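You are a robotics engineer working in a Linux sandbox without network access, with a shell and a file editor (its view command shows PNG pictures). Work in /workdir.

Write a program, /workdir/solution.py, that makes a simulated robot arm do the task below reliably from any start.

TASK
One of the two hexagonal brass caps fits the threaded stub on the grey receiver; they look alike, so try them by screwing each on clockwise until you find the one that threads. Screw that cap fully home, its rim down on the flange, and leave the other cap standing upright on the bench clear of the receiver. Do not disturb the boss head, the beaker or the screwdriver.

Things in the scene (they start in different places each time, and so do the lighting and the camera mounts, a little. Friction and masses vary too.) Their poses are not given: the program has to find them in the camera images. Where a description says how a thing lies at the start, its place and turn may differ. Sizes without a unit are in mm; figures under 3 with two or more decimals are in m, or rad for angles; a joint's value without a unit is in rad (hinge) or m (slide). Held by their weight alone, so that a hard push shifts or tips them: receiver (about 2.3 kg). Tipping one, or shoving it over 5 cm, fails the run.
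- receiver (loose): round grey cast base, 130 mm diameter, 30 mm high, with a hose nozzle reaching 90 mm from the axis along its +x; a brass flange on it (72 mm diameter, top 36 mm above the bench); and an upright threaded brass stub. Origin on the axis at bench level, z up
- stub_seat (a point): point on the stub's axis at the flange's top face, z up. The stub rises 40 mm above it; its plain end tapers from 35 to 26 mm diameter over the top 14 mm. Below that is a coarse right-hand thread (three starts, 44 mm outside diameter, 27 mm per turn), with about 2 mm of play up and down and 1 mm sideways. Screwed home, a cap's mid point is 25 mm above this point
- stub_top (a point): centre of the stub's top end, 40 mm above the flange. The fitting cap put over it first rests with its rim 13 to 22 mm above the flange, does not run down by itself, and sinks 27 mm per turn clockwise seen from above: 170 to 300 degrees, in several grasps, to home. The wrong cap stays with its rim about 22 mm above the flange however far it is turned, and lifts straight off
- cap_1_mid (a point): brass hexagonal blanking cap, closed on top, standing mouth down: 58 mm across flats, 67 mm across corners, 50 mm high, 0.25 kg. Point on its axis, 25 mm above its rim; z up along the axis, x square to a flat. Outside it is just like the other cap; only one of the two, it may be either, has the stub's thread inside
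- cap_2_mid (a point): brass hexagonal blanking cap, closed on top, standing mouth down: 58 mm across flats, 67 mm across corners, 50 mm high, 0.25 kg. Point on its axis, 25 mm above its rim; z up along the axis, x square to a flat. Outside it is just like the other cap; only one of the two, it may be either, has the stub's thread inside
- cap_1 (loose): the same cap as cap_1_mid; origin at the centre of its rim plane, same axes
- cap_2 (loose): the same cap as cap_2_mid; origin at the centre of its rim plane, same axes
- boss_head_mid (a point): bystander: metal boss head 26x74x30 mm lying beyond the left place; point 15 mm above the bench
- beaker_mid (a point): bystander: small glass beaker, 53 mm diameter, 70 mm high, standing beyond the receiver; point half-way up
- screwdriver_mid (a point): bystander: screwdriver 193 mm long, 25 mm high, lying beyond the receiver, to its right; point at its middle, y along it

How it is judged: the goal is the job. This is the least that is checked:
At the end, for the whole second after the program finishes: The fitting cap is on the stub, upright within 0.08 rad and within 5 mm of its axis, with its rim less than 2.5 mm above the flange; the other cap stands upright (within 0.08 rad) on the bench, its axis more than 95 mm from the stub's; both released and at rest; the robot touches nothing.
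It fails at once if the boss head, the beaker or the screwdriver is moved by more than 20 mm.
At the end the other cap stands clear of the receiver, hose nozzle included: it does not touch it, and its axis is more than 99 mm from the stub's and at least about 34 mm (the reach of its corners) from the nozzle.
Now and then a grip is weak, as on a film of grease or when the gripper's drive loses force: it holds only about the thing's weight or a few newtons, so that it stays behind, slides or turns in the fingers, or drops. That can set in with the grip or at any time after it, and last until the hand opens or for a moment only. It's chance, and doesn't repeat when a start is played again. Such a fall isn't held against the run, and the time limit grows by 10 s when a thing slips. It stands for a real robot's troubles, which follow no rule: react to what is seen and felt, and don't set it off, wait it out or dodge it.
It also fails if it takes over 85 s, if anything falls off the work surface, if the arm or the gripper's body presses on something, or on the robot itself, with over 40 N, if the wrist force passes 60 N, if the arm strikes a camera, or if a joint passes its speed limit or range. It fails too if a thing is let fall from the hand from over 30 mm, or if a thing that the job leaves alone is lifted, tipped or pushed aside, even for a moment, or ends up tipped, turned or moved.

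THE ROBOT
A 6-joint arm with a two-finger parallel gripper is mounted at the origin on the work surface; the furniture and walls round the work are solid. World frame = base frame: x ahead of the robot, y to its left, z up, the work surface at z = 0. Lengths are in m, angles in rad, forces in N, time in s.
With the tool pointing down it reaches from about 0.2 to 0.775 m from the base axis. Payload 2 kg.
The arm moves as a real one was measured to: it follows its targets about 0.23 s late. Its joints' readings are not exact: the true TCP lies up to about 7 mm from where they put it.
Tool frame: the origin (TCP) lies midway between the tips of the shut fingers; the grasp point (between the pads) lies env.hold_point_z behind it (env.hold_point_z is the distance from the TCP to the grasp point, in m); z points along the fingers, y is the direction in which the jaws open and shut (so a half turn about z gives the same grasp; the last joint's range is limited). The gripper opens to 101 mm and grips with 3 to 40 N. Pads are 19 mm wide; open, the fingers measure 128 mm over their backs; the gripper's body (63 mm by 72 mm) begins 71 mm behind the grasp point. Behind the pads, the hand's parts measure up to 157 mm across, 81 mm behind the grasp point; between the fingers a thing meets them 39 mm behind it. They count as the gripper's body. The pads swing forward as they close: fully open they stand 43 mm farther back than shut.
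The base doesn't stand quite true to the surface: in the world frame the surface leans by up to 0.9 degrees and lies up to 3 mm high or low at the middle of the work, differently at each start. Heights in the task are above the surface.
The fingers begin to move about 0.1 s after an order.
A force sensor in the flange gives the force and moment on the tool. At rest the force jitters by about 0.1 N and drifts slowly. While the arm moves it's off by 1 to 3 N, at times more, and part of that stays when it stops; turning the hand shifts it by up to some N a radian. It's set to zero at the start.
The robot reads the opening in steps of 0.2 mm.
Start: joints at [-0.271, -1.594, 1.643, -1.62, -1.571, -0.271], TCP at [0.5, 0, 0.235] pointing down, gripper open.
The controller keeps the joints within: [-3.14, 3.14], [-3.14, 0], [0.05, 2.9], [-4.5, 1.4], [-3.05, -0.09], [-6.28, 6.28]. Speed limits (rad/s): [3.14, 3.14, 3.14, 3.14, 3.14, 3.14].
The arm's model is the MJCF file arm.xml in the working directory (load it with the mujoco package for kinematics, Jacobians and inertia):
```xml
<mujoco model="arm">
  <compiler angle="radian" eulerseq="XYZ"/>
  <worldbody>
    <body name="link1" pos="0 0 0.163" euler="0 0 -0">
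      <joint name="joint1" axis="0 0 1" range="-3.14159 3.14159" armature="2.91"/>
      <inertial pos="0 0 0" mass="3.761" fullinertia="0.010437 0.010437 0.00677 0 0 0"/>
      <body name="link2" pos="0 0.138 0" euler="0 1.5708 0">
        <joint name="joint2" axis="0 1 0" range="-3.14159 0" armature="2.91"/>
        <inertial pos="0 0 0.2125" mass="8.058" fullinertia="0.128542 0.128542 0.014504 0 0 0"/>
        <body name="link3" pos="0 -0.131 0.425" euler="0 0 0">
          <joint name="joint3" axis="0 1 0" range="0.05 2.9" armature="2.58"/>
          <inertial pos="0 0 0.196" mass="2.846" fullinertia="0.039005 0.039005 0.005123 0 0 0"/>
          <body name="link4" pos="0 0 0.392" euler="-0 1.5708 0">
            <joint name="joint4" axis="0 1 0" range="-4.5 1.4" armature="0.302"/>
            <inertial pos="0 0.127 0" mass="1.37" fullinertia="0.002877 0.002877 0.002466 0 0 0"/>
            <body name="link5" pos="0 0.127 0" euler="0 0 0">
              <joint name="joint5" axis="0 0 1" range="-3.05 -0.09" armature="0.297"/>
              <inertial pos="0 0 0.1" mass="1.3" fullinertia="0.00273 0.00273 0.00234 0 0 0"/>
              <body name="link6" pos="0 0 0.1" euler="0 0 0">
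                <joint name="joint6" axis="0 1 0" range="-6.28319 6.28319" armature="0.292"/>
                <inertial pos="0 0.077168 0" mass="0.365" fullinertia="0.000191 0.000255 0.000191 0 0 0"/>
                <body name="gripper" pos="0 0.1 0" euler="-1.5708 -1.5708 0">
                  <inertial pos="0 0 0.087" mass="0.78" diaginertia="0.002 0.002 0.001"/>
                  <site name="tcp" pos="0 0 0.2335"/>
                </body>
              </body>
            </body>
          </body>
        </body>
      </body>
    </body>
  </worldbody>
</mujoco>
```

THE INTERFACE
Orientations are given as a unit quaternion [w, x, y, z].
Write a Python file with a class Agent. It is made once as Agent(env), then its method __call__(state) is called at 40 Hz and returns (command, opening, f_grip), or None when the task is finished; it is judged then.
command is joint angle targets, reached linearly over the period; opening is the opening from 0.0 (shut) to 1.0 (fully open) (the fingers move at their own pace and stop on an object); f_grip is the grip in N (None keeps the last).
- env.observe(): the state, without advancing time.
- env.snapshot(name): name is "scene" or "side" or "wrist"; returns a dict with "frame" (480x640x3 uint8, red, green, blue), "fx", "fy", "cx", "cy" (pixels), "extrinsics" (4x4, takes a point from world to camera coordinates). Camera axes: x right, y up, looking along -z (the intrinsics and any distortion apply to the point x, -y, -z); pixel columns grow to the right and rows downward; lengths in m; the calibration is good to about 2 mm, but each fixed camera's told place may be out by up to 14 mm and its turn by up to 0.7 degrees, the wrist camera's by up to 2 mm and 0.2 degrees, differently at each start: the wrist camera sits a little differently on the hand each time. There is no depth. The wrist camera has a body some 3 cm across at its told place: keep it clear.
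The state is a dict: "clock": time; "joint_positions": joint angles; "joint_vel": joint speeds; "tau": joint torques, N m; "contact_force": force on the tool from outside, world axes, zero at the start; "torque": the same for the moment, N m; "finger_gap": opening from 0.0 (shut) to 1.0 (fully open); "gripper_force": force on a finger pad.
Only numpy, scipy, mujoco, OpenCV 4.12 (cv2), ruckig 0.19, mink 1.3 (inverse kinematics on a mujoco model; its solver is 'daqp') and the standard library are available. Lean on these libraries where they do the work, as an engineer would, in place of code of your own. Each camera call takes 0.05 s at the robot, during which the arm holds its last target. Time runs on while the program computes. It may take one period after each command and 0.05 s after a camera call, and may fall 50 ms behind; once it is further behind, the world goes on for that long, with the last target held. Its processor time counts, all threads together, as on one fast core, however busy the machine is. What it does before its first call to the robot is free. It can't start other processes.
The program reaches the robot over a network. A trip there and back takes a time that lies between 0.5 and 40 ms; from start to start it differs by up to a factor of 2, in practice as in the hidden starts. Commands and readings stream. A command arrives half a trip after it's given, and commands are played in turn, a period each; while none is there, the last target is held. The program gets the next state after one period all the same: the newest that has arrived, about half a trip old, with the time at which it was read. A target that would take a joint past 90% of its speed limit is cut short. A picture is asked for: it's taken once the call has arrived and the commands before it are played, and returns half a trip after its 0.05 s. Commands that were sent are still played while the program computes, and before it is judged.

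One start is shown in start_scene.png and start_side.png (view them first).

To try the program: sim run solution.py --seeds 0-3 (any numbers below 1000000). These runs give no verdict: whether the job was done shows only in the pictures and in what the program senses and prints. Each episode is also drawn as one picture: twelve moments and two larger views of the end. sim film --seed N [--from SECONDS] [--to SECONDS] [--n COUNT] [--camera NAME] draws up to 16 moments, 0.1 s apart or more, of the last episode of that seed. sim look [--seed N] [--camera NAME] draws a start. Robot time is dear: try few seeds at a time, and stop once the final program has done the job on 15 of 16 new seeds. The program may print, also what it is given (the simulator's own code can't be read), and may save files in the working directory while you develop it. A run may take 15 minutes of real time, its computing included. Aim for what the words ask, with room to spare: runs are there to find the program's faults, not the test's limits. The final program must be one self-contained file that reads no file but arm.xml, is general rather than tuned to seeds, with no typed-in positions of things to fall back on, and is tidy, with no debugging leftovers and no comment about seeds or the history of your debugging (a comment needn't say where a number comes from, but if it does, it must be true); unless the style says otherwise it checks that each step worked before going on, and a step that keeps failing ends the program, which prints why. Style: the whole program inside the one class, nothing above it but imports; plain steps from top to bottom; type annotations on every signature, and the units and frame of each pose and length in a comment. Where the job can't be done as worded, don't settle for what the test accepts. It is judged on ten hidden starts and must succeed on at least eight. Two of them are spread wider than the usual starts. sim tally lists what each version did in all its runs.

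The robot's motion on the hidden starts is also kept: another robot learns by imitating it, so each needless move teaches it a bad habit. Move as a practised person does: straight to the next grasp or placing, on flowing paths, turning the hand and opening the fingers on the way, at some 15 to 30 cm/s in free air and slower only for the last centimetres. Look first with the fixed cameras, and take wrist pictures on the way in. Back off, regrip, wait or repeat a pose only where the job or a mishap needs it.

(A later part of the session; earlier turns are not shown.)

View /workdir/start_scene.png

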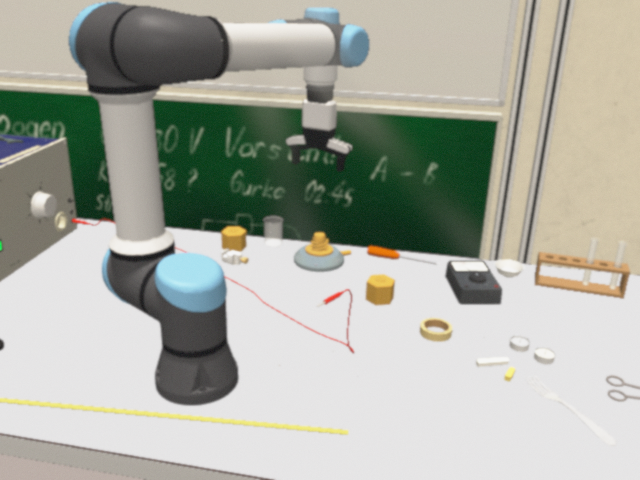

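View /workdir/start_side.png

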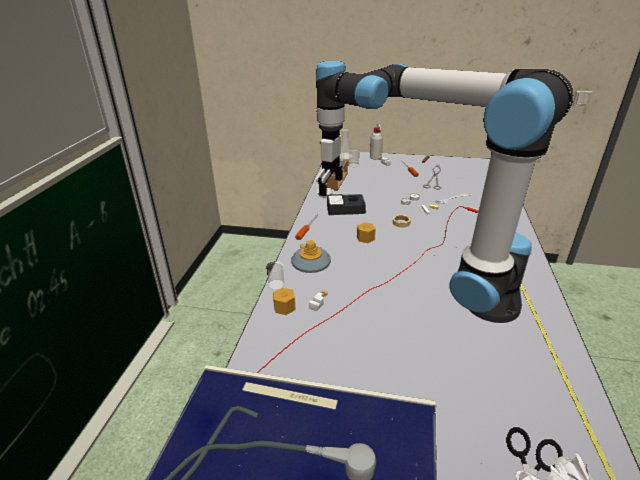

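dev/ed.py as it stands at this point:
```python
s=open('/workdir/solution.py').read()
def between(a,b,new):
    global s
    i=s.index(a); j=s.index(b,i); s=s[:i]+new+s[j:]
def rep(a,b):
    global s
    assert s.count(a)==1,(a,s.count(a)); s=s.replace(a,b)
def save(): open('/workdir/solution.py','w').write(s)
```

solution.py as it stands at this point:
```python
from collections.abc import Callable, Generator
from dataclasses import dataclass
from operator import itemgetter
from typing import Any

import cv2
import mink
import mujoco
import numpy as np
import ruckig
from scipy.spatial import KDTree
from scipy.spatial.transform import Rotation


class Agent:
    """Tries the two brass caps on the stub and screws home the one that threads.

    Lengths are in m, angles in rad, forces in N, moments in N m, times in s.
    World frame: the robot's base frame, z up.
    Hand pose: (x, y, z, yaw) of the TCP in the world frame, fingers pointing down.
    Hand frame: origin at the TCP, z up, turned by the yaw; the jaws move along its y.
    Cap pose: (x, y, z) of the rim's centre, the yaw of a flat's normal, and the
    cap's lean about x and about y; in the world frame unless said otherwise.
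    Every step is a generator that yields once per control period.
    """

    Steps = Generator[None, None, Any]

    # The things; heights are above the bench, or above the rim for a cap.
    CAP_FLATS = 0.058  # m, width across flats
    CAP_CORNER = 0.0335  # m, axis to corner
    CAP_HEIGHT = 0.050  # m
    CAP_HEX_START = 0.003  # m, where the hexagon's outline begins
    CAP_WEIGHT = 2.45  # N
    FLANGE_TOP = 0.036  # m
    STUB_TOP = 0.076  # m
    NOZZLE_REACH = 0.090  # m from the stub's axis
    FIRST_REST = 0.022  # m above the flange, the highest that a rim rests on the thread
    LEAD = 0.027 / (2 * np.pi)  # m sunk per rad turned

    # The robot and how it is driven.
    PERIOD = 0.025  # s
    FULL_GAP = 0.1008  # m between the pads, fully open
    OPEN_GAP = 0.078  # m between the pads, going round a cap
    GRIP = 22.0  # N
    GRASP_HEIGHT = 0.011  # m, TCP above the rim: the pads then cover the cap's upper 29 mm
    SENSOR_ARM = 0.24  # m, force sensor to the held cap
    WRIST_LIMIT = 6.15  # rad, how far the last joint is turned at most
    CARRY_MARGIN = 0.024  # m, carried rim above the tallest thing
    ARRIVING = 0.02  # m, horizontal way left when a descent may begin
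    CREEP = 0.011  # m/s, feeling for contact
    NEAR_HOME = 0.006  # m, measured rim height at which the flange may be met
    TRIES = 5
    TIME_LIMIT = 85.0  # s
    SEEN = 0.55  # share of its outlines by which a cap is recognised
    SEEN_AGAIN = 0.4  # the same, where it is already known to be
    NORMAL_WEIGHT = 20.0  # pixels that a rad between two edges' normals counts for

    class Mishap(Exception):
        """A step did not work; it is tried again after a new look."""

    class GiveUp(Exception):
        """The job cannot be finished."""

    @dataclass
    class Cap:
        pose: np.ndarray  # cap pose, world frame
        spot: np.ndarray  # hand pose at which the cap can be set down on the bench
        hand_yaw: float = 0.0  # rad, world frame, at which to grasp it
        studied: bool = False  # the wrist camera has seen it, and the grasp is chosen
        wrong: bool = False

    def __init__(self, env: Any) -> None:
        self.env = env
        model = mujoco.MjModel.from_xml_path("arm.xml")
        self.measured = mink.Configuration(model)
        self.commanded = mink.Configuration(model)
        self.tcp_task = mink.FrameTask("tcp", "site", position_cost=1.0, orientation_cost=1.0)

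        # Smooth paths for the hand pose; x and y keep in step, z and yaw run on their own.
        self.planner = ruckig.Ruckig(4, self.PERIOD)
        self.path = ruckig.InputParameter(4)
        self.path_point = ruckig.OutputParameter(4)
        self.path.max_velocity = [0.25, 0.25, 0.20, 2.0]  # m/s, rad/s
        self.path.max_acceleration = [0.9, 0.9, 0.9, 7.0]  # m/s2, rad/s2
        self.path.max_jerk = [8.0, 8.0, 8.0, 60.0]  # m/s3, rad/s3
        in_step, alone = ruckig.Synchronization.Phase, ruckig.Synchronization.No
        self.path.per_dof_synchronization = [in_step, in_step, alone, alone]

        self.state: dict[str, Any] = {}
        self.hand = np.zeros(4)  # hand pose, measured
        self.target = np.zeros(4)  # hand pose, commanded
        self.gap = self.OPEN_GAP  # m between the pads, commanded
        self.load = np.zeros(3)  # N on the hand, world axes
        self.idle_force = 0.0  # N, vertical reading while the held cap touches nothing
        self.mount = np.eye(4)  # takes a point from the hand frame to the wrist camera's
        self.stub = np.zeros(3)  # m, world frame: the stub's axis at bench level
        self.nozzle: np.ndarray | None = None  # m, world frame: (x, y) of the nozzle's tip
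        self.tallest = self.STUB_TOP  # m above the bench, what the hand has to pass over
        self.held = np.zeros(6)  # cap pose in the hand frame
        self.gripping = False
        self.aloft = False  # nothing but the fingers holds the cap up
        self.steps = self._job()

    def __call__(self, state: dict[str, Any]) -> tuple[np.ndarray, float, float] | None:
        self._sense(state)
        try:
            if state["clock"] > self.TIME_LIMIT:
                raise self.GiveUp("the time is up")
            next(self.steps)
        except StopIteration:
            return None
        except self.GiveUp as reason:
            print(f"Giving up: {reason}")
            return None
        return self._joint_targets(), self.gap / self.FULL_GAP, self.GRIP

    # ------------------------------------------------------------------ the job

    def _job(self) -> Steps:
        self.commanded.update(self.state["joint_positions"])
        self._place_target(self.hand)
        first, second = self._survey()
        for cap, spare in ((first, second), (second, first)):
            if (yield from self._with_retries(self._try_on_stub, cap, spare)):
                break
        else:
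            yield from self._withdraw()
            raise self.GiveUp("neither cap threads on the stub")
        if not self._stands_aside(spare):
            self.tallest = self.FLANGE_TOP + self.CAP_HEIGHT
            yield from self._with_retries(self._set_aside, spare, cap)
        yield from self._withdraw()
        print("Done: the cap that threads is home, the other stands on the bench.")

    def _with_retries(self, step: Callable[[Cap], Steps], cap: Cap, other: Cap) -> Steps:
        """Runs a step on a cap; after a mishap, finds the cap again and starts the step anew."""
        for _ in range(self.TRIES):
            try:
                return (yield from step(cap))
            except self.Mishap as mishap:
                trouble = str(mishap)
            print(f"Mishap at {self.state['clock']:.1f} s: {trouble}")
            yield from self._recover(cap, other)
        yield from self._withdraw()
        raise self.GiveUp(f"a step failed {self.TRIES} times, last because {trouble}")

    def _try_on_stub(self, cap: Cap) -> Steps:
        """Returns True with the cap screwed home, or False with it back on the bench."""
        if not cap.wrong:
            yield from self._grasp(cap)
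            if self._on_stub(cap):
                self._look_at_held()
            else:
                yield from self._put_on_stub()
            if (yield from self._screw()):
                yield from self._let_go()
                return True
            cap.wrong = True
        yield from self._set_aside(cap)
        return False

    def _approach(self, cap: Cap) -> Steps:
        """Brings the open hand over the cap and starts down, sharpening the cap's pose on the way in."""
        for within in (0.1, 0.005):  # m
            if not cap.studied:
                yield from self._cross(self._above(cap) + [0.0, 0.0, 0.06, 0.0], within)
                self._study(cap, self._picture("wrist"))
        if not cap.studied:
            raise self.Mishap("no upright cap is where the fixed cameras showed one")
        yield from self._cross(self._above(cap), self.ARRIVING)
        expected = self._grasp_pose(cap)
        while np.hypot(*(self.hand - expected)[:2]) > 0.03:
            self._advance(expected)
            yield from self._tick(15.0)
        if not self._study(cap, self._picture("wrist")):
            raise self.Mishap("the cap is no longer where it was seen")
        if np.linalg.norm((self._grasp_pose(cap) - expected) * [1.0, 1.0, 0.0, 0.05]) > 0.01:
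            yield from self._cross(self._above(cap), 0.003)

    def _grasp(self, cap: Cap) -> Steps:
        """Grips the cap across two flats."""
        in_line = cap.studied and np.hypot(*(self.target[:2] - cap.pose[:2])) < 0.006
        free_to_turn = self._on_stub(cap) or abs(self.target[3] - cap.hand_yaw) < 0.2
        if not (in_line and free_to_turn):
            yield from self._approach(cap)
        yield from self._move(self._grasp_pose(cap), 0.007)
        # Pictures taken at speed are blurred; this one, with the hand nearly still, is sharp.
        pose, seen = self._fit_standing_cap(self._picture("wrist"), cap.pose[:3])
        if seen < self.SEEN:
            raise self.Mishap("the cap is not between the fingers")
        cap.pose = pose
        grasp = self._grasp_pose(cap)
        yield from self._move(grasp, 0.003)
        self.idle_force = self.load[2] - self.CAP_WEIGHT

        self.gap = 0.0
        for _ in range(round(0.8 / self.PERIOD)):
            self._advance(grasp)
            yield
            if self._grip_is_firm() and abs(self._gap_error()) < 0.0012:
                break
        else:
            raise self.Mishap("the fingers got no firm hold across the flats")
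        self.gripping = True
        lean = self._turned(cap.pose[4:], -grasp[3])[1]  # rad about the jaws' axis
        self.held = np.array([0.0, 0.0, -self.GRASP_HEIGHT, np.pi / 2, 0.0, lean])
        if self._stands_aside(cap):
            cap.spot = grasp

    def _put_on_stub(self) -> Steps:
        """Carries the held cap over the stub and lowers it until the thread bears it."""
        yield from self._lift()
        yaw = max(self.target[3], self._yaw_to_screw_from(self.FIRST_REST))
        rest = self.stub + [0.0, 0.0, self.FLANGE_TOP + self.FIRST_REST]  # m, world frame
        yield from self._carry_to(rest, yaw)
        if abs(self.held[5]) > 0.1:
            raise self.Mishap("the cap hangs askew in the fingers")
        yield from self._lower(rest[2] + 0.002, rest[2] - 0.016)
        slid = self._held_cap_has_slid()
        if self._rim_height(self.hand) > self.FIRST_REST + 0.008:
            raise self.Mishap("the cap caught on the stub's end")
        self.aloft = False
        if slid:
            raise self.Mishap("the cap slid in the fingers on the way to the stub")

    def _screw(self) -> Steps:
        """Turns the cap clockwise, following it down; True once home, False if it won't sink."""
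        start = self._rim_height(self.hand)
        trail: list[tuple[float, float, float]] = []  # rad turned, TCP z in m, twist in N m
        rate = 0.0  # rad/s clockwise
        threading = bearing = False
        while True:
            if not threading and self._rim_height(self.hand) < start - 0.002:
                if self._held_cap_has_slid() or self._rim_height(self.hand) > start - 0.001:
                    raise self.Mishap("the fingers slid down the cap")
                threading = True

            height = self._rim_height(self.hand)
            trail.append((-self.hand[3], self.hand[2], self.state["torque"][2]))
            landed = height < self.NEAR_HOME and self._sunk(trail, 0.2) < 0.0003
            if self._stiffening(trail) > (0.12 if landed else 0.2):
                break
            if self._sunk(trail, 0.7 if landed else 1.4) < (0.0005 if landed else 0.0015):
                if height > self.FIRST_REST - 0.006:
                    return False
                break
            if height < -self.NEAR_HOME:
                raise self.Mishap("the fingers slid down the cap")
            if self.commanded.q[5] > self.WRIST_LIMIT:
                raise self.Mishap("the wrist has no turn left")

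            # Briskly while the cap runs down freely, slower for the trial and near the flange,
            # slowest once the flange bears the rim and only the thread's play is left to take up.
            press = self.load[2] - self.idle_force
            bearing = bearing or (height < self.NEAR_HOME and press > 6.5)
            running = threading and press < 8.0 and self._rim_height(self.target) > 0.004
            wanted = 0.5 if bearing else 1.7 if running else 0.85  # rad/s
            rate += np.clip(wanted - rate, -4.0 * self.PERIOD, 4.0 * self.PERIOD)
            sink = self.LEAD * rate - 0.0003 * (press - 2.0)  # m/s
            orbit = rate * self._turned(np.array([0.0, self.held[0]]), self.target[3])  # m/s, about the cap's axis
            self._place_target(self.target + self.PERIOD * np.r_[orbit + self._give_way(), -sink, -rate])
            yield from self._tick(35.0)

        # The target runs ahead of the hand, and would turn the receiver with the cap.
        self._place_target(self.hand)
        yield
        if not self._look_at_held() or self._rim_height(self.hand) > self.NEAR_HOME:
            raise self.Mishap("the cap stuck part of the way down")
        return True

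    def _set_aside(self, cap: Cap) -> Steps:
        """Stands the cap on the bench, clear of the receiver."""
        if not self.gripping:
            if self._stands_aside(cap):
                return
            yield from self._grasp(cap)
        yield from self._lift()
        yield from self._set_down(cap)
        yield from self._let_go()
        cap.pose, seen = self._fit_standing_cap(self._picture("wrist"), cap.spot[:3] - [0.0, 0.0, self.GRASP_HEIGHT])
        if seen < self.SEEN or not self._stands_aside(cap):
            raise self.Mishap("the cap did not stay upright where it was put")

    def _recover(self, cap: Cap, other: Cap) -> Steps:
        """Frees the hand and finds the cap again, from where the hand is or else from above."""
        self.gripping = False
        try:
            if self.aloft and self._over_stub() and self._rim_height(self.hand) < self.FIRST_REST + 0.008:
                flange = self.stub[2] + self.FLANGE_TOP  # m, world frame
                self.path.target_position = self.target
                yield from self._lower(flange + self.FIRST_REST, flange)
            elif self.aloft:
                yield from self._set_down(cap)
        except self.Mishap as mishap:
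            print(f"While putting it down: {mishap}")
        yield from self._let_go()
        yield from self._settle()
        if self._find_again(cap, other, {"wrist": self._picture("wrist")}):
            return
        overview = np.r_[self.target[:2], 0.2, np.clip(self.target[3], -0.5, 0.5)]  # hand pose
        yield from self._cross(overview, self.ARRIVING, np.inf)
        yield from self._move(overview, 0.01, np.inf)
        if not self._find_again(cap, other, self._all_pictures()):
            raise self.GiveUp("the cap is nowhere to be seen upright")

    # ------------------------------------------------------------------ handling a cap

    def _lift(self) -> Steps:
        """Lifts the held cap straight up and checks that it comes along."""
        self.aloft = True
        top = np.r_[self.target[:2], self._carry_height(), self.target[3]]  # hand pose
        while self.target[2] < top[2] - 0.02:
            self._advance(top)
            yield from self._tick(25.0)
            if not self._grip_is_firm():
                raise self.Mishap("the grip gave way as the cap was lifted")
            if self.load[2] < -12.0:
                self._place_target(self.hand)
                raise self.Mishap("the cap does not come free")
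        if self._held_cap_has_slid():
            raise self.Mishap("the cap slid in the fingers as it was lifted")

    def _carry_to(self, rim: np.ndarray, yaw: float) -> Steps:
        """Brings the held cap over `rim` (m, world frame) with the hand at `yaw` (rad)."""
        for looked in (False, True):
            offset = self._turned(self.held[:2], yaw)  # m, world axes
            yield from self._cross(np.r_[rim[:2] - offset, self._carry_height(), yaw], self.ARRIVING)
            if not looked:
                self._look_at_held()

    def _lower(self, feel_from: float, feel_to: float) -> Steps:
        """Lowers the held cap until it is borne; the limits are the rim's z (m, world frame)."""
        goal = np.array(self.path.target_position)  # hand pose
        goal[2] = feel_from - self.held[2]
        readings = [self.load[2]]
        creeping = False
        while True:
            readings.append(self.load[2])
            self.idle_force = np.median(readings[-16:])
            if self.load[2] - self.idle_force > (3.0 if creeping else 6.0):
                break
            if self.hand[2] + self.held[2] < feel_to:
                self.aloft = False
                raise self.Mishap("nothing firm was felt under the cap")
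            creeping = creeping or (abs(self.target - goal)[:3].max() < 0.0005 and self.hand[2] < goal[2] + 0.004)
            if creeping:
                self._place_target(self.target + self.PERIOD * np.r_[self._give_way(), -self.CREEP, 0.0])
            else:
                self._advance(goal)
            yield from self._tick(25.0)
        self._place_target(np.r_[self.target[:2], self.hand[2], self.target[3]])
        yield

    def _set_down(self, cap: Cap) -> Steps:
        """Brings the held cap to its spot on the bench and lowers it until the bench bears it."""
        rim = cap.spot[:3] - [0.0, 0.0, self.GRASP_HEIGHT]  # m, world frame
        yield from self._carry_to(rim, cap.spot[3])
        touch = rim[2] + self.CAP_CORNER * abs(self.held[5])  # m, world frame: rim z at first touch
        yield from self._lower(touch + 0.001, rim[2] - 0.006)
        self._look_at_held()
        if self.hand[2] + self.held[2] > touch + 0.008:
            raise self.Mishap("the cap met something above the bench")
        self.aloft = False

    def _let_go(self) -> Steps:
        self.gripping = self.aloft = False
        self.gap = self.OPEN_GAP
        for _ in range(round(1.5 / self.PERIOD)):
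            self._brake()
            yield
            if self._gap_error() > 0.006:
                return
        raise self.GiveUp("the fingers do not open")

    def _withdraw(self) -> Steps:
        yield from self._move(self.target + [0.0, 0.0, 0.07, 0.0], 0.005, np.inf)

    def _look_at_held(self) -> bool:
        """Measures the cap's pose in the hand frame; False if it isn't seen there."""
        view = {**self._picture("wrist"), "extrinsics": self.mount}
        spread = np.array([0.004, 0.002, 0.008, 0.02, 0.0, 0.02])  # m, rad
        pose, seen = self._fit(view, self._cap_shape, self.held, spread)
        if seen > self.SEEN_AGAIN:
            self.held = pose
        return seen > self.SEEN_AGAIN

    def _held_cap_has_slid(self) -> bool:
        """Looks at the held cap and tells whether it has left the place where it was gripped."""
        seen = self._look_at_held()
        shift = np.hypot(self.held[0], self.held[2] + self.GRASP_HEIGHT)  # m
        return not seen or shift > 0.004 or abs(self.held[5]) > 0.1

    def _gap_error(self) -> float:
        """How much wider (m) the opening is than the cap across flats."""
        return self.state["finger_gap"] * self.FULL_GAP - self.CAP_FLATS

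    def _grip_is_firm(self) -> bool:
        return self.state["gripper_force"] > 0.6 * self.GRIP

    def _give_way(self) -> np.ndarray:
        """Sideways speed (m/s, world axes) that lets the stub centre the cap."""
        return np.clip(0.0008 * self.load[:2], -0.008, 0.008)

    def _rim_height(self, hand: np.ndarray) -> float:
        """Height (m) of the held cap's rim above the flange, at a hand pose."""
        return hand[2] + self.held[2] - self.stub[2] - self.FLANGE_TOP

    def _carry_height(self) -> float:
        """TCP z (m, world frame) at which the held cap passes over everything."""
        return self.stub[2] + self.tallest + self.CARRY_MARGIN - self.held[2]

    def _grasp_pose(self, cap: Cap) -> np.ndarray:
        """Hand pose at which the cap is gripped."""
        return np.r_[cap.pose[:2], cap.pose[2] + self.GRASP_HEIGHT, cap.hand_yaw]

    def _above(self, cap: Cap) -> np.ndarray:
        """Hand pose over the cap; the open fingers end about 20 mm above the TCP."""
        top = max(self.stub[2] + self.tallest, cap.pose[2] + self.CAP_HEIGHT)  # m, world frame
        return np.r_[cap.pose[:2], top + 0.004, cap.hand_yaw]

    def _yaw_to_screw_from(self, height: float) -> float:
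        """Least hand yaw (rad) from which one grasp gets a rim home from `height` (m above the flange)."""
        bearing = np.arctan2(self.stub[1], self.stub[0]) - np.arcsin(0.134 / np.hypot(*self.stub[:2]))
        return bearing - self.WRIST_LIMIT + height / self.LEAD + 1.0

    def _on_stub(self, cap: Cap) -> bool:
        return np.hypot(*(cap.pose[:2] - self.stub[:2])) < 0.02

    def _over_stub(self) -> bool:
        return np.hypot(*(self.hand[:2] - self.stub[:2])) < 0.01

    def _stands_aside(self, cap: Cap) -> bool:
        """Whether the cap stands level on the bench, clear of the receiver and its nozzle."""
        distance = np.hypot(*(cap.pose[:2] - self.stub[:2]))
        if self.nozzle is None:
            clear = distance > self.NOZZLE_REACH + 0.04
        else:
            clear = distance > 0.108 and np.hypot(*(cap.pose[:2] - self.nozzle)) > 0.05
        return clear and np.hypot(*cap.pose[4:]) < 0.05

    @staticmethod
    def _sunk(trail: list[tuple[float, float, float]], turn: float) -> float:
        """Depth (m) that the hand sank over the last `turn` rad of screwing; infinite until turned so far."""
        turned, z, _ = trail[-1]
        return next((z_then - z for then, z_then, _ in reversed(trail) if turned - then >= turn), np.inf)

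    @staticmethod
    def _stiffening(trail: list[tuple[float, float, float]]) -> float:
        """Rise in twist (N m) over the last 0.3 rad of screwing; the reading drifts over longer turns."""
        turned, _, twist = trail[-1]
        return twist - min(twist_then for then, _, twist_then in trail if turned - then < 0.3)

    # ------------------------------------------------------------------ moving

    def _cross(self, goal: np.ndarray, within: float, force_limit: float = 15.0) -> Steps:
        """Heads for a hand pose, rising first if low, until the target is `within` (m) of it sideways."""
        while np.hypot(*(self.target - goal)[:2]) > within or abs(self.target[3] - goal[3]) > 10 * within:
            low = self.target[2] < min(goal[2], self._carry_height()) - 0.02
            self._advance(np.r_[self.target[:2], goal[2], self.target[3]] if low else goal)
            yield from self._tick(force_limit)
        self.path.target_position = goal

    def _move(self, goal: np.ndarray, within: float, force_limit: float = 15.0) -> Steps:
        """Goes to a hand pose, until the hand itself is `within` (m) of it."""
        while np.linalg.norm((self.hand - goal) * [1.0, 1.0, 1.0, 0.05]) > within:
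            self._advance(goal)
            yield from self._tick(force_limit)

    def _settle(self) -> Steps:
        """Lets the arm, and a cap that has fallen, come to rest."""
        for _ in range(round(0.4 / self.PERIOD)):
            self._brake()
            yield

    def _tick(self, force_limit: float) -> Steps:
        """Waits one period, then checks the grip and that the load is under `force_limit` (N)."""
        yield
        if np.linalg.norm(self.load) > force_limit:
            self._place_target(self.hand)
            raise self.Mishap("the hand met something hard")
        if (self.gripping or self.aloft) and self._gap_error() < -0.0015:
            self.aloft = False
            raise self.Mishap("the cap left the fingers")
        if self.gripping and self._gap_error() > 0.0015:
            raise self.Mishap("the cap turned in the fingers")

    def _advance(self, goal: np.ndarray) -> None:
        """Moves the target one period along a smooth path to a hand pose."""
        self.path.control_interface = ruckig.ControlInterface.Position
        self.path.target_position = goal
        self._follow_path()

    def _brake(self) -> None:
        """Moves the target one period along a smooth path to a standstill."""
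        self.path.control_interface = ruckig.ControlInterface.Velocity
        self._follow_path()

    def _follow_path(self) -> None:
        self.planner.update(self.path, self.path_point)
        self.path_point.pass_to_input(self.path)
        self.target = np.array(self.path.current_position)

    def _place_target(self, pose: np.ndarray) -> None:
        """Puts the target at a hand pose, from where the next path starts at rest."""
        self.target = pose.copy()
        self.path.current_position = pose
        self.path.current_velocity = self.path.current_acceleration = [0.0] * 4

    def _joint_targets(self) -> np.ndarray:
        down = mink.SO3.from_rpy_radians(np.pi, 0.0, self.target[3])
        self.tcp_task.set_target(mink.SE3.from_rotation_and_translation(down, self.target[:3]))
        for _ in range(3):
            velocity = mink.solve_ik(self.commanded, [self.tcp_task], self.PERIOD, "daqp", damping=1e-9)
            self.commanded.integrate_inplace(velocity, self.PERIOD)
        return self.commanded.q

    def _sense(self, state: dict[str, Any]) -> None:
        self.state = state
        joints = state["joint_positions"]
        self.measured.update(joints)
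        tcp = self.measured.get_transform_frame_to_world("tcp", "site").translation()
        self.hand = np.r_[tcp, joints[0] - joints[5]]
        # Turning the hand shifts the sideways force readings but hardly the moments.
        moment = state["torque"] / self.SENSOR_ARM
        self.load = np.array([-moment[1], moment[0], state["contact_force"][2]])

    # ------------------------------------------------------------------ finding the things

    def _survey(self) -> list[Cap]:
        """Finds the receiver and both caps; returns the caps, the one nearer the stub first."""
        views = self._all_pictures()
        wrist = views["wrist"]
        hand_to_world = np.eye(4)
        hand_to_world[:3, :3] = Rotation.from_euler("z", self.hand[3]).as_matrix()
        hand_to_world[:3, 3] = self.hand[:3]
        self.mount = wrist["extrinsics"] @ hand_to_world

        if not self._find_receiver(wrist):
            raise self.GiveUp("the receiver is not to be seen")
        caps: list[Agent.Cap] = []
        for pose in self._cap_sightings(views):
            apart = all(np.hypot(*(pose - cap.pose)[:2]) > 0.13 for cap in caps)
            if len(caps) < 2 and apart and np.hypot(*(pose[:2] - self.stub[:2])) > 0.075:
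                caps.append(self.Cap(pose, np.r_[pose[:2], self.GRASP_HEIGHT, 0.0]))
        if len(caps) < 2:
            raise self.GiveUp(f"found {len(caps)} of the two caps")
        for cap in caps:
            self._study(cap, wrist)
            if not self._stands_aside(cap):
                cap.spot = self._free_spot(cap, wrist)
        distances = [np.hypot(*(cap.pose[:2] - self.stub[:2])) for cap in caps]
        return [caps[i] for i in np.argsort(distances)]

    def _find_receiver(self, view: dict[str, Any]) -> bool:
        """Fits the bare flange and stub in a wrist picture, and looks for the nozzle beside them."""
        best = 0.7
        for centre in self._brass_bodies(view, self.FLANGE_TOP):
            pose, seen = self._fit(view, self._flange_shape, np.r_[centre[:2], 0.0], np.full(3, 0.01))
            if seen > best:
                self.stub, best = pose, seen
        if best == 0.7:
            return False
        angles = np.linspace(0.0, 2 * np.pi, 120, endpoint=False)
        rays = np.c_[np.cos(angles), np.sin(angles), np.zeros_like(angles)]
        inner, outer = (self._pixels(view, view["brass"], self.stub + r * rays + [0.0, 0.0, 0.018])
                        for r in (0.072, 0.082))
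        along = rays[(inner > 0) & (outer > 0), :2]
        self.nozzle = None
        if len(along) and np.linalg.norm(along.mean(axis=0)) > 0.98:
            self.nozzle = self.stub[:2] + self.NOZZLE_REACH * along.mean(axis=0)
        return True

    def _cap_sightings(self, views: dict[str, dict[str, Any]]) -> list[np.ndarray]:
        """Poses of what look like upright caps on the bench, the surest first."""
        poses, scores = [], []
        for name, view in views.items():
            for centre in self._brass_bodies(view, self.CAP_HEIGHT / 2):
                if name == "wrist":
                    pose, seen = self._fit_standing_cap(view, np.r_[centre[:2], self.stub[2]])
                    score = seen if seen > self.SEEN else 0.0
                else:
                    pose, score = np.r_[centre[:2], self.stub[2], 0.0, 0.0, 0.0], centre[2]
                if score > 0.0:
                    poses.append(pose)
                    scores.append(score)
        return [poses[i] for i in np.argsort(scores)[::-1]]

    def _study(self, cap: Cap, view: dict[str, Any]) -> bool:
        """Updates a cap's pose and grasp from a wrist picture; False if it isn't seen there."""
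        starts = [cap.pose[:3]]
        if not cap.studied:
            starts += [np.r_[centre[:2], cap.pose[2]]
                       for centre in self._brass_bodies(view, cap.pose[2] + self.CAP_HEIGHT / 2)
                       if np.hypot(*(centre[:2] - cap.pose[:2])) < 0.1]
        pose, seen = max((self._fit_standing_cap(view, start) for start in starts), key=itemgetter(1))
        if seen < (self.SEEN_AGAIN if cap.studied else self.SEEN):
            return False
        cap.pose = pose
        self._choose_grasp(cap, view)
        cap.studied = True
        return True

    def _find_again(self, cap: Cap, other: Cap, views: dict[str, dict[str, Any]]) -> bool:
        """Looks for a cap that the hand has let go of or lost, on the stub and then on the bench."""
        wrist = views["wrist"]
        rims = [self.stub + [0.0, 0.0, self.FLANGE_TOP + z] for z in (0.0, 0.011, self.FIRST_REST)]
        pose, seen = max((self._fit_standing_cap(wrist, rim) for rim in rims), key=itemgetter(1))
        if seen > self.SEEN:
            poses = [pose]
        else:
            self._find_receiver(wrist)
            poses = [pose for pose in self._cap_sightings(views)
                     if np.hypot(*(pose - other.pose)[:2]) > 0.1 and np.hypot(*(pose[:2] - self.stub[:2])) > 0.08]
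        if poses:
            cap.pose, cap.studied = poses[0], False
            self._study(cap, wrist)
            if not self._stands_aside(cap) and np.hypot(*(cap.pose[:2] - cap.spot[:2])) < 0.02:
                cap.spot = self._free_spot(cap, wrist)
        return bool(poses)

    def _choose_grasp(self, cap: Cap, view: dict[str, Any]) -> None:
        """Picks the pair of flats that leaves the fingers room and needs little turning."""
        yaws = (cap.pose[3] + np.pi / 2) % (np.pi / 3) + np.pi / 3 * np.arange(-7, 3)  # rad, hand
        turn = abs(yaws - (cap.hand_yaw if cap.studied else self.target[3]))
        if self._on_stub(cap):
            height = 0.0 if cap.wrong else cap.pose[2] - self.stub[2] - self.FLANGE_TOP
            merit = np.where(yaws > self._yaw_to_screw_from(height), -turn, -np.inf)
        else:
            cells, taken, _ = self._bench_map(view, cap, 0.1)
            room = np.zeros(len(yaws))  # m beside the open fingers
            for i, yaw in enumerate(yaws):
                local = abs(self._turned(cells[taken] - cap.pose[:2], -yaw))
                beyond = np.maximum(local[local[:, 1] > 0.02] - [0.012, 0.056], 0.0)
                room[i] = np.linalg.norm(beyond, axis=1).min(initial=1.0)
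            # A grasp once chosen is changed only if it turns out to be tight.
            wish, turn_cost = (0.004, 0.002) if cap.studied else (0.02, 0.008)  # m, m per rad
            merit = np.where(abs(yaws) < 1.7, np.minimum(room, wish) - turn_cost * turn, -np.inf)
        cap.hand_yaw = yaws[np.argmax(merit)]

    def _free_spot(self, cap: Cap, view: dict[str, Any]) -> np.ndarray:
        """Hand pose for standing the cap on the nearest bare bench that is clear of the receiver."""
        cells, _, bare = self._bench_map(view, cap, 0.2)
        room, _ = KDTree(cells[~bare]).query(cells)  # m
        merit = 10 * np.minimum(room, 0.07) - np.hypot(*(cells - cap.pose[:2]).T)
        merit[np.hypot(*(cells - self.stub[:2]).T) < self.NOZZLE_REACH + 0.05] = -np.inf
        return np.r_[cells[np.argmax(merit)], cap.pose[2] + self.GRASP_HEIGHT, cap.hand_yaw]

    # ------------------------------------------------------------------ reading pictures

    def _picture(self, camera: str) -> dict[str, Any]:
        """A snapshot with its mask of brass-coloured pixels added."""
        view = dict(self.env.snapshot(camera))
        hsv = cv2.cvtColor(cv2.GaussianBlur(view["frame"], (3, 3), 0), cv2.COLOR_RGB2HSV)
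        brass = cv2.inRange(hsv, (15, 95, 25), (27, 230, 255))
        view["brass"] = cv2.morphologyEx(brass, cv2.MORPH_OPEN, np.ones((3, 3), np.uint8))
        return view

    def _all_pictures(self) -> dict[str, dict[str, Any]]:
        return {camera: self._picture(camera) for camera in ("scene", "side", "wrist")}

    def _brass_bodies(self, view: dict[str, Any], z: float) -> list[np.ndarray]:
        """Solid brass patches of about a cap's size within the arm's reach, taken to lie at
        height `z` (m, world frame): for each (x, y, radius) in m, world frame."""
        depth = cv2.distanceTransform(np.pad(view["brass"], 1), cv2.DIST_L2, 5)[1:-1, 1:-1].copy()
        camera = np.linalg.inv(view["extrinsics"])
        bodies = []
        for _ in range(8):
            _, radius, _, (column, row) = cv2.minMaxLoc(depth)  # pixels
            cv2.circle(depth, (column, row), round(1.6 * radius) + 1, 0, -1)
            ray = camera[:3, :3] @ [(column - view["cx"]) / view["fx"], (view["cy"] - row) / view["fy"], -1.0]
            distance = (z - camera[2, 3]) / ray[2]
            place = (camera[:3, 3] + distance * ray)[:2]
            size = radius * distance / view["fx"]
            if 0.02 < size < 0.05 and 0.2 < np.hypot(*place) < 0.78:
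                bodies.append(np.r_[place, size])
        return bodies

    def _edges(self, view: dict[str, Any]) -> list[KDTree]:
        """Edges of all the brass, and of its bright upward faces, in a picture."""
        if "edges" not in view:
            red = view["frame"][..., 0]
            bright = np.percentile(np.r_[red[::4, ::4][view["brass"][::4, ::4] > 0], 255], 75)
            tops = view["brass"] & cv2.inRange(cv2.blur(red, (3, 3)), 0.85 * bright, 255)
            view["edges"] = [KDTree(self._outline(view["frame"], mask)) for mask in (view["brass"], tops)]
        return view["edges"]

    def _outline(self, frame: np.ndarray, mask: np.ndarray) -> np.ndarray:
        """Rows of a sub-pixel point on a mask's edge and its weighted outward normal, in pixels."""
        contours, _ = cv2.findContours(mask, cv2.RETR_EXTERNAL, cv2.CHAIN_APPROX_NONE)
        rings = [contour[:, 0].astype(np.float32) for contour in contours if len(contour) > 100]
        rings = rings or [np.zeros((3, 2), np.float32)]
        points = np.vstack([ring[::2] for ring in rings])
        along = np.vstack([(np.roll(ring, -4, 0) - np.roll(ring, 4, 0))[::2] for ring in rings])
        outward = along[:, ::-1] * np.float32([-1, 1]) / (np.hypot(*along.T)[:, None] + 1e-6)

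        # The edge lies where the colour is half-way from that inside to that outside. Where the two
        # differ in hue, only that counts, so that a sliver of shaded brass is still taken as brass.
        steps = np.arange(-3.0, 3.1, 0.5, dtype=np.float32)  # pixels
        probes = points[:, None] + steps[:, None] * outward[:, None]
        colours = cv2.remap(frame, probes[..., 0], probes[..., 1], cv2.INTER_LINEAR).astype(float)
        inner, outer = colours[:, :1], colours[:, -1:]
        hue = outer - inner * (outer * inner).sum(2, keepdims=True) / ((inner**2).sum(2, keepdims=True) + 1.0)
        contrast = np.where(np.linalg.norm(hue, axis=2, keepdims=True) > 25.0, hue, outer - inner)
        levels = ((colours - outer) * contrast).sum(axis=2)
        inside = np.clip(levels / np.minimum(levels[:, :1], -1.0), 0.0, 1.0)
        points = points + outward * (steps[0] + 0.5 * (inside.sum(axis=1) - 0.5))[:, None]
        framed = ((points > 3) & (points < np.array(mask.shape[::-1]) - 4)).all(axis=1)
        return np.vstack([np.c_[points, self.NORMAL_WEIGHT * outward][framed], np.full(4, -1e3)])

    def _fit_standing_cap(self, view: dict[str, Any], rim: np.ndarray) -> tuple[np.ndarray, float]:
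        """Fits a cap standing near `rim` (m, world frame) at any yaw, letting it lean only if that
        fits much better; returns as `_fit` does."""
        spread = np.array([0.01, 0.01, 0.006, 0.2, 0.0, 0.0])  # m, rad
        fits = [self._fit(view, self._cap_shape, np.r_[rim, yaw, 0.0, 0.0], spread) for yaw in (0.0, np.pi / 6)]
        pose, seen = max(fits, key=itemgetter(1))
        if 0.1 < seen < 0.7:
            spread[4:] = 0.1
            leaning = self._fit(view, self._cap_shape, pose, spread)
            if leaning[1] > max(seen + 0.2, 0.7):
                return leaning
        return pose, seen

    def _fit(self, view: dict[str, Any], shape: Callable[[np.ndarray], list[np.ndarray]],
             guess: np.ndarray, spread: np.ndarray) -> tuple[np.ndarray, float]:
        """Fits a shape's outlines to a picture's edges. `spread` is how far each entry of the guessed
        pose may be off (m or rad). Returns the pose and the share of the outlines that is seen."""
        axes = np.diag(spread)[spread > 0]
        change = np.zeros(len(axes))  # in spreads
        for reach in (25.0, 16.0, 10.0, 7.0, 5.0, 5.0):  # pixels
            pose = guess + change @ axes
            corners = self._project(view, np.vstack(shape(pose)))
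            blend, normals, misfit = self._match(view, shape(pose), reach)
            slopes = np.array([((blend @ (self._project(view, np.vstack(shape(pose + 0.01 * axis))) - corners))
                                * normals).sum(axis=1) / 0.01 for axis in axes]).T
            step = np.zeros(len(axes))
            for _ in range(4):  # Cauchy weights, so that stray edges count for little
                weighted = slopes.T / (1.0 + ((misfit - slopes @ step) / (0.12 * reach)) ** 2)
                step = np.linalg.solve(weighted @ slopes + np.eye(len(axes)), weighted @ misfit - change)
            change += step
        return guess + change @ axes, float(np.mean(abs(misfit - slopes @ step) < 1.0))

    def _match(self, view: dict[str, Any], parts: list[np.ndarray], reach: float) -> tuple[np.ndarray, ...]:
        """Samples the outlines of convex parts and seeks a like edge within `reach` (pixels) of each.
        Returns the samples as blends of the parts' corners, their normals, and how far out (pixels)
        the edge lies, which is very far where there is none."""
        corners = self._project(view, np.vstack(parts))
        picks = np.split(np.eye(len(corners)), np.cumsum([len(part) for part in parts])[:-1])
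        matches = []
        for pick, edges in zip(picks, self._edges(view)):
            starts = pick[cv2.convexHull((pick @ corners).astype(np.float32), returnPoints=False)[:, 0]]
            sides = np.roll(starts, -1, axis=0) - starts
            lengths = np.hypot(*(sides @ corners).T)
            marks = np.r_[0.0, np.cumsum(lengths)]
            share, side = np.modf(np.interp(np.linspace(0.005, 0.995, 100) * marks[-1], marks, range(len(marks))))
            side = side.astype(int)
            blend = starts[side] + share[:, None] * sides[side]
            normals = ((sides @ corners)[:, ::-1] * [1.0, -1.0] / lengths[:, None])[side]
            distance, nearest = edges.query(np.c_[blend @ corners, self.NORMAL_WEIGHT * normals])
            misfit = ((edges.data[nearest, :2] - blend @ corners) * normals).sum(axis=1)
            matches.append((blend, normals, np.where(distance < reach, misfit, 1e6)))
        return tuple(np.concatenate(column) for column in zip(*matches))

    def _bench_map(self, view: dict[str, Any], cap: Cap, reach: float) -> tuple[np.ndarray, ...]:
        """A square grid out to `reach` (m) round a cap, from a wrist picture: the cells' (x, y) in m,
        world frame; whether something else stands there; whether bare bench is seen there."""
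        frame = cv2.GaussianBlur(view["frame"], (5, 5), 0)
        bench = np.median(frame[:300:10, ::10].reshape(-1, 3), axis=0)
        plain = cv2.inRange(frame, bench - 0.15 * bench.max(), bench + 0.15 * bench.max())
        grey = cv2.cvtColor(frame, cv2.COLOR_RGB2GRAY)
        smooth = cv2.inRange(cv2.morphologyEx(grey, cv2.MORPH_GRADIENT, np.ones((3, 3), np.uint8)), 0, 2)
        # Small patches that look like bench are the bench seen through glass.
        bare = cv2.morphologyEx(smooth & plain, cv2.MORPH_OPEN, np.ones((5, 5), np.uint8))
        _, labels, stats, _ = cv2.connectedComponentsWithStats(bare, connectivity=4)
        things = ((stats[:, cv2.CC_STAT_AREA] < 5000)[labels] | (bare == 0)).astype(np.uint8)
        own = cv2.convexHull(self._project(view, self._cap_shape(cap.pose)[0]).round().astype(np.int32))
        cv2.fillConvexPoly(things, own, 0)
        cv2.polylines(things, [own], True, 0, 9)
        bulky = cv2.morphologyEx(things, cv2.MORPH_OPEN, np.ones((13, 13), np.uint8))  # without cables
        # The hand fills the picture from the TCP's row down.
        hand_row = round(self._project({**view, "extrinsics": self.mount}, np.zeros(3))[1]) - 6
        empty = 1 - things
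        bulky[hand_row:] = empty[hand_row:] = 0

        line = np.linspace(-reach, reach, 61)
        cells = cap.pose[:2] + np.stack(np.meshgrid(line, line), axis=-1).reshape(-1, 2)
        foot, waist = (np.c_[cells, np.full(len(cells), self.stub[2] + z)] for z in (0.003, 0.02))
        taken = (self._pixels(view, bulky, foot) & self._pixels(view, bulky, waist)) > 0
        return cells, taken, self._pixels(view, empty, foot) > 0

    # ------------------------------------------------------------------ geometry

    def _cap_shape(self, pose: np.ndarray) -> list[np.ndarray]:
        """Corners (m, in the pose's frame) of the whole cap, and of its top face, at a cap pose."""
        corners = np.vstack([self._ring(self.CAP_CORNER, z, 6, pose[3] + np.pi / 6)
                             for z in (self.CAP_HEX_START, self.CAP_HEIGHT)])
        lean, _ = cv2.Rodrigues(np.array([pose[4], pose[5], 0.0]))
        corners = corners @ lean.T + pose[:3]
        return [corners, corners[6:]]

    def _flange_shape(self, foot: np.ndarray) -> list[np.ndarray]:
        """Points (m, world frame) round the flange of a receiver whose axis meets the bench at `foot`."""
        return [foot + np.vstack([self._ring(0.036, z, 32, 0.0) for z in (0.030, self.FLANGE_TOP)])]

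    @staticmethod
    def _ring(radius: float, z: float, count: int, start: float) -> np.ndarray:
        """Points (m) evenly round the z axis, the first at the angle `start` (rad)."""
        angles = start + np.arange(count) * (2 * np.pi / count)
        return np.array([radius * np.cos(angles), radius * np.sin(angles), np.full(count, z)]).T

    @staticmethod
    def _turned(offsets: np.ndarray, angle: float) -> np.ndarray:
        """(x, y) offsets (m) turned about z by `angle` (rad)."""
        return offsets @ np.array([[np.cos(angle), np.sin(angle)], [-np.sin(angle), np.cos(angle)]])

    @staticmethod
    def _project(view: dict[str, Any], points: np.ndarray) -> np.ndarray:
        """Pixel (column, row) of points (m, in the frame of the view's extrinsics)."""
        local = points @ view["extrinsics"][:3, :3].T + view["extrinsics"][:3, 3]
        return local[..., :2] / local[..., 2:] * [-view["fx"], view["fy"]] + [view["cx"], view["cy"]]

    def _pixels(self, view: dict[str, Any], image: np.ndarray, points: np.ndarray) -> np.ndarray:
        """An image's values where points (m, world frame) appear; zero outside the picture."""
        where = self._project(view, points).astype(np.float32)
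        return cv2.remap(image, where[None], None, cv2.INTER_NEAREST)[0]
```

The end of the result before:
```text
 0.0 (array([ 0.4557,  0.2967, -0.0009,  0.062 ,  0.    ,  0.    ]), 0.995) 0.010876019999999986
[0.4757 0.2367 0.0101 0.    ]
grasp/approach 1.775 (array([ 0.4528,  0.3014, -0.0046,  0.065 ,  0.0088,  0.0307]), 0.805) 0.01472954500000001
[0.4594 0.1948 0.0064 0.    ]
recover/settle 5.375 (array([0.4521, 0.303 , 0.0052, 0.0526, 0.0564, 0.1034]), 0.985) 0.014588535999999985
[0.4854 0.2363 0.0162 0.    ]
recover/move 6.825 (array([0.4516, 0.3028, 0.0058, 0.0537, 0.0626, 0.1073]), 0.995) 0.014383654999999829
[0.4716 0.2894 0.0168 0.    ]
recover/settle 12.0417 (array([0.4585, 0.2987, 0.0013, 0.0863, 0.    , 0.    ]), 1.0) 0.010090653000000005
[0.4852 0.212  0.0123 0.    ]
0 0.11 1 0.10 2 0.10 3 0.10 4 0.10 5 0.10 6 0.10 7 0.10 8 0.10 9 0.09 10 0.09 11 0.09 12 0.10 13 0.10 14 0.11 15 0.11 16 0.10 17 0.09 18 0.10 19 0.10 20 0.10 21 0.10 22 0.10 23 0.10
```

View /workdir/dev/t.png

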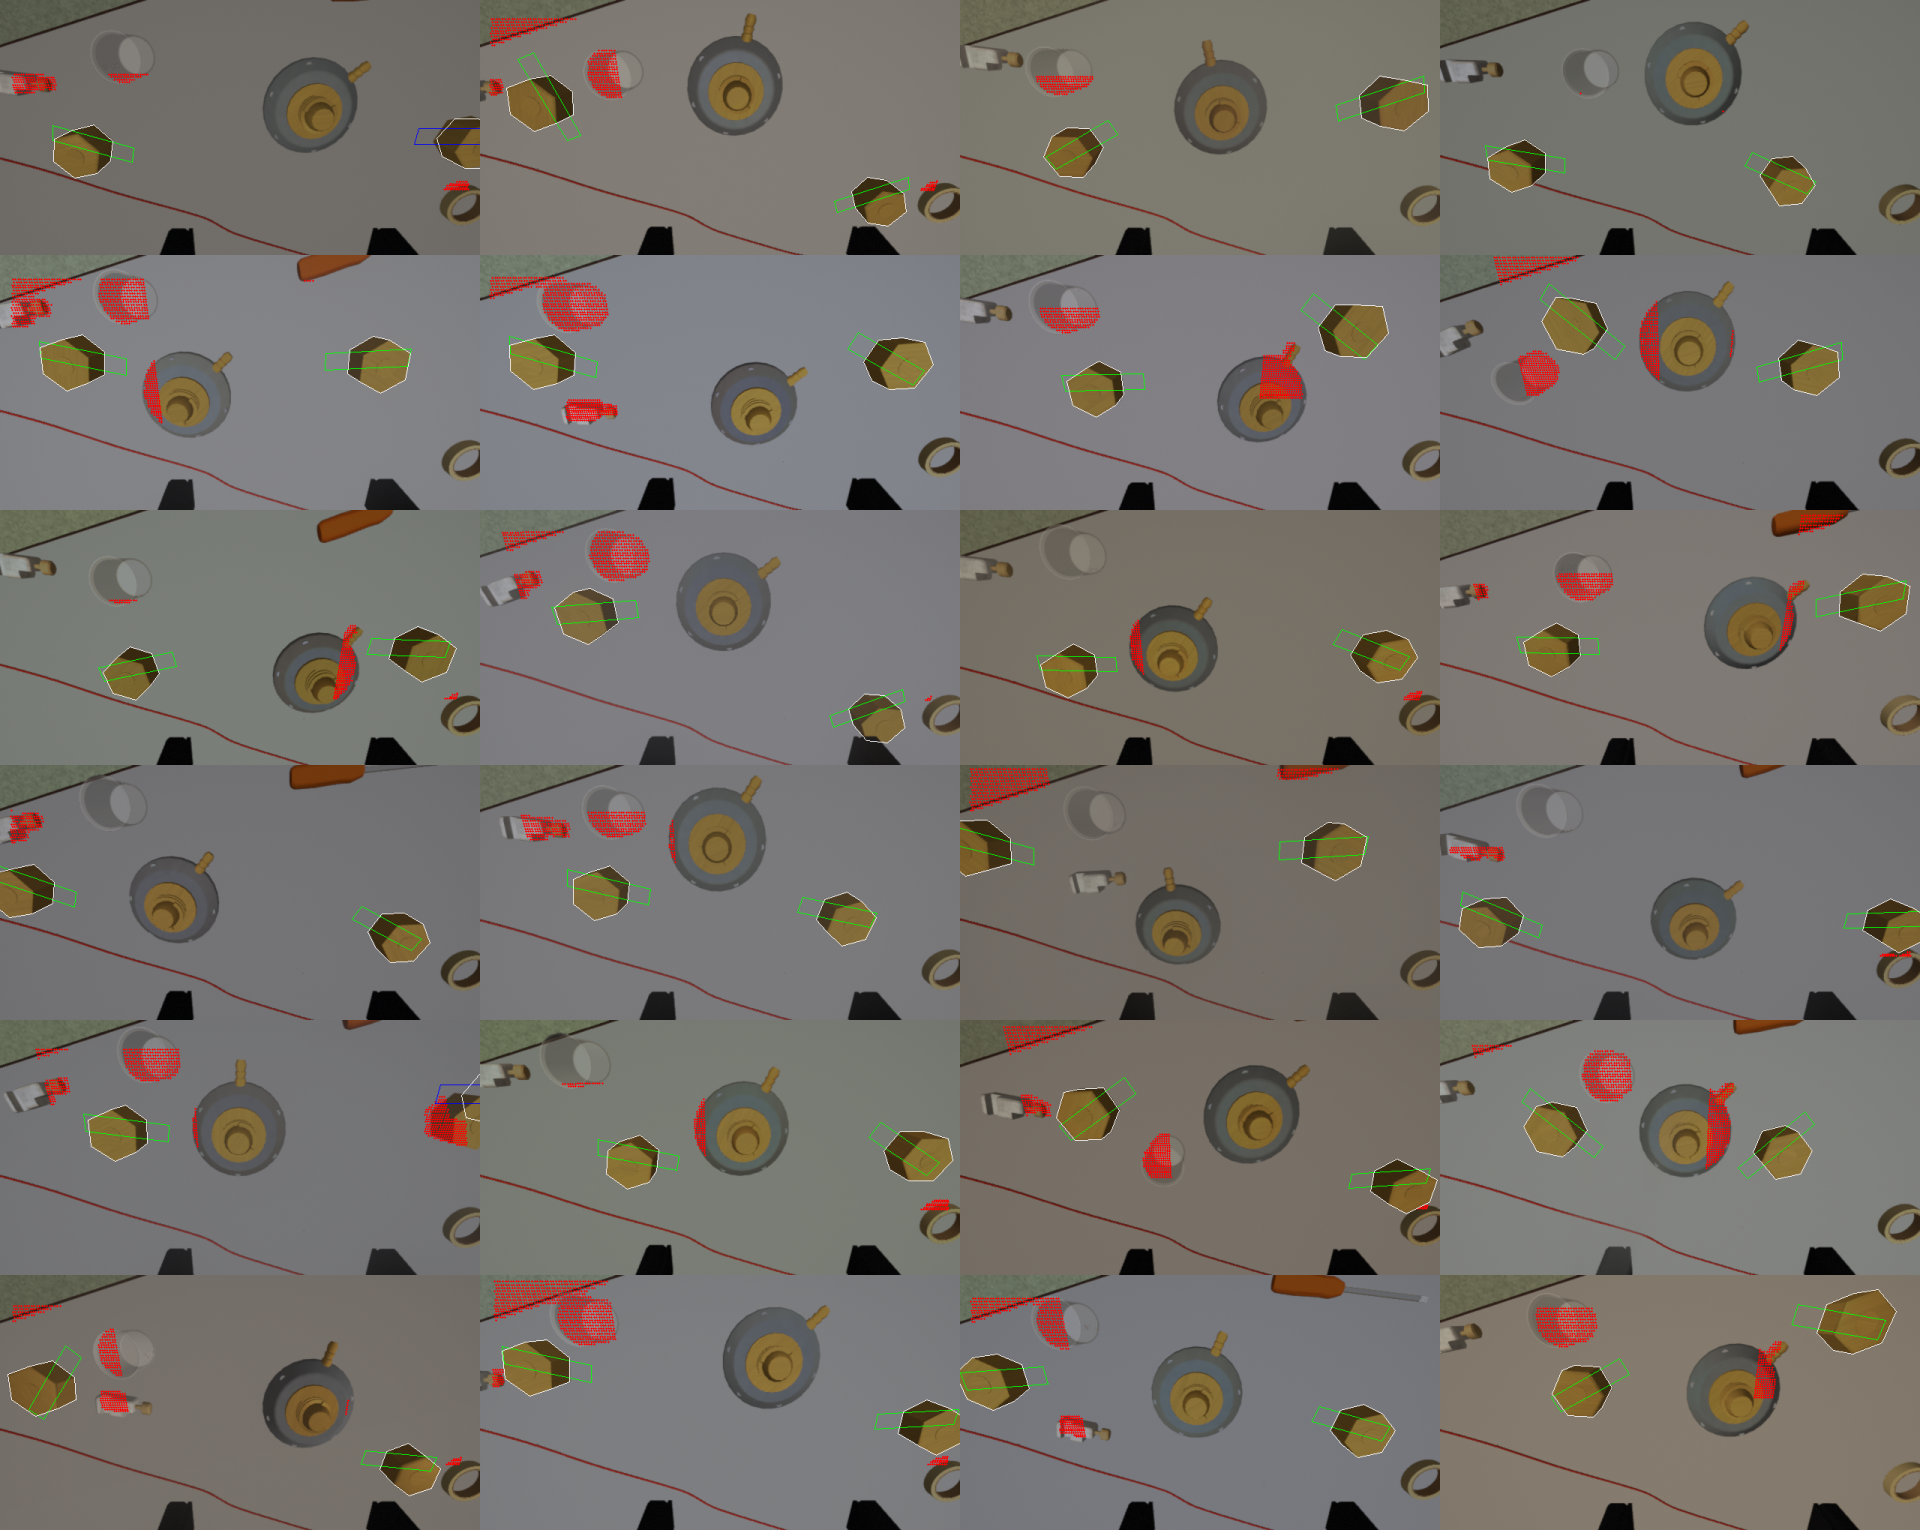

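```bash
cd /workdir; cat > dev/ed6.py <<'E'
from ed import *
rep("return np.r_[cells[np.argmax(merit)], cap.pose[2] + self.GRASP_HEIGHT, cap.hand_yaw]","return np.r_[cells[np.argmax(merit)], cap.spot[2], cap.hand_yaw]")
rep("np.r_[pose[:2], self.GRASP_HEIGHT, 0.0]","np.r_[pose[:2], pose[2] + self.GRASP_HEIGHT, 0.0]")
rep("rim[2] - 0.006)","rim[2] - 0.008)")
save()
E
cd dev; python ed6.py; cd ..; sim run dev/wrap.py --seeds 15-19 | grep -v drawn
```

```text
seed 15: ran (13.93 s)
  peaks (forces smoothed over 0.04 s; joint_speed as a share of its limit): {'wrist_N': 11.12, 'joint_speed': 0.54}
  printed:
      study t=1.7 was_studied=True ok=True seen=0.80 d=[-0.9  4.4 -2.8] yaw -0.46->-0.47
    screw t=6.8-11.4 h 17.1->0.3 turn 263 lat 6.7 fz -1.8..12.0 held [  0.8   1.8 -10.2] -0.005
    Done: the cap that threads is home, the other stands on the bench.
    log 449_2 final cap-stub mm [-0.2  0.6  0.4] 0.73
seed 16: ran (12.92 s)
  peaks (forces smoothed over 0.04 s; joint_speed as a share of its limit): {'wrist_N': 10.49, 'joint_speed': 0.54}
  printed:
      study t=1.3 was_studied=True ok=True seen=1.00 d=[0.3 1.6 1.4] yaw -0.13->-0.13
    screw t=5.8-10.3 h 14.3->-0.3 turn 234 lat 5.5 fz -2.9..10.5 held [ -0.5   0.2 -14.5] 0.013
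    Done: the cap that threads is home, the other stands on the bench.
    log 518_24 final cap-stub mm [3.1 0.4 0.8] 0.74
seed 17: ran (12.97 s)
  peaks (forces smoothed over 0.04 s; joint_speed as a share of its limit): {'wrist_N': 8.74, 'joint_speed': 0.54}
  printed:
      study t=1.2 was_studied=True ok=True seen=0.99 d=[0.1 0.9 1.2] yaw -0.21->-0.21
    screw t=5.1-10.4 h 19.7->-0.7 turn 310 lat 3.1 fz -2.1..10.3 held [  0.5   0.2 -11. ] -0.008
    Done: the cap that threads is home, the other stands on the bench.
    log 518_-9 final cap-stub mm [ 0.1  1.7 -0.9] 0.76
seed 18: ran (13.29 s)
  peaks (forces smoothed over 0.04 s; joint_speed as a share of its limit): {'wrist_N': 8.32, 'joint_speed': 0.54}
  printed:
      study t=1.2 was_studied=True ok=True seen=0.91 d=[ 0.1  1.  -0.5] yaw 0.57->0.56
    screw t=5.8-10.7 h 15.5->-0.9 turn 261 lat 3.3 fz -1.7..8.9 held [-0.  -0.3 -9.6] 0.011
    Done: the cap that threads is home, the other stands on the bench.
    log 537_-48 final cap-stub mm [ 2.6  2.5 -0.2] 0.69
seed 19: ran (12.81 s)
  peaks (forces smoothed over 0.04 s; joint_speed as a share of its limit): {'wrist_N': 12.29, 'joint_speed': 0.59}
  printed:
      study t=1.2 was_studied=True ok=True seen=0.96 d=[-0.5 -1.8 -2.8] yaw 0.76->0.77
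    screw t=4.9-10.2 h 21.4->0.2 turn 326 lat 3.0 fz -2.0..11.8 held [ 2.   1.1 -8.9] -0.012
    Done: the cap that threads is home, the other stands on the bench.
    log 514_15 final cap-stub mm [-0.1 -0.7 -0.3] 0.76
5 run
```

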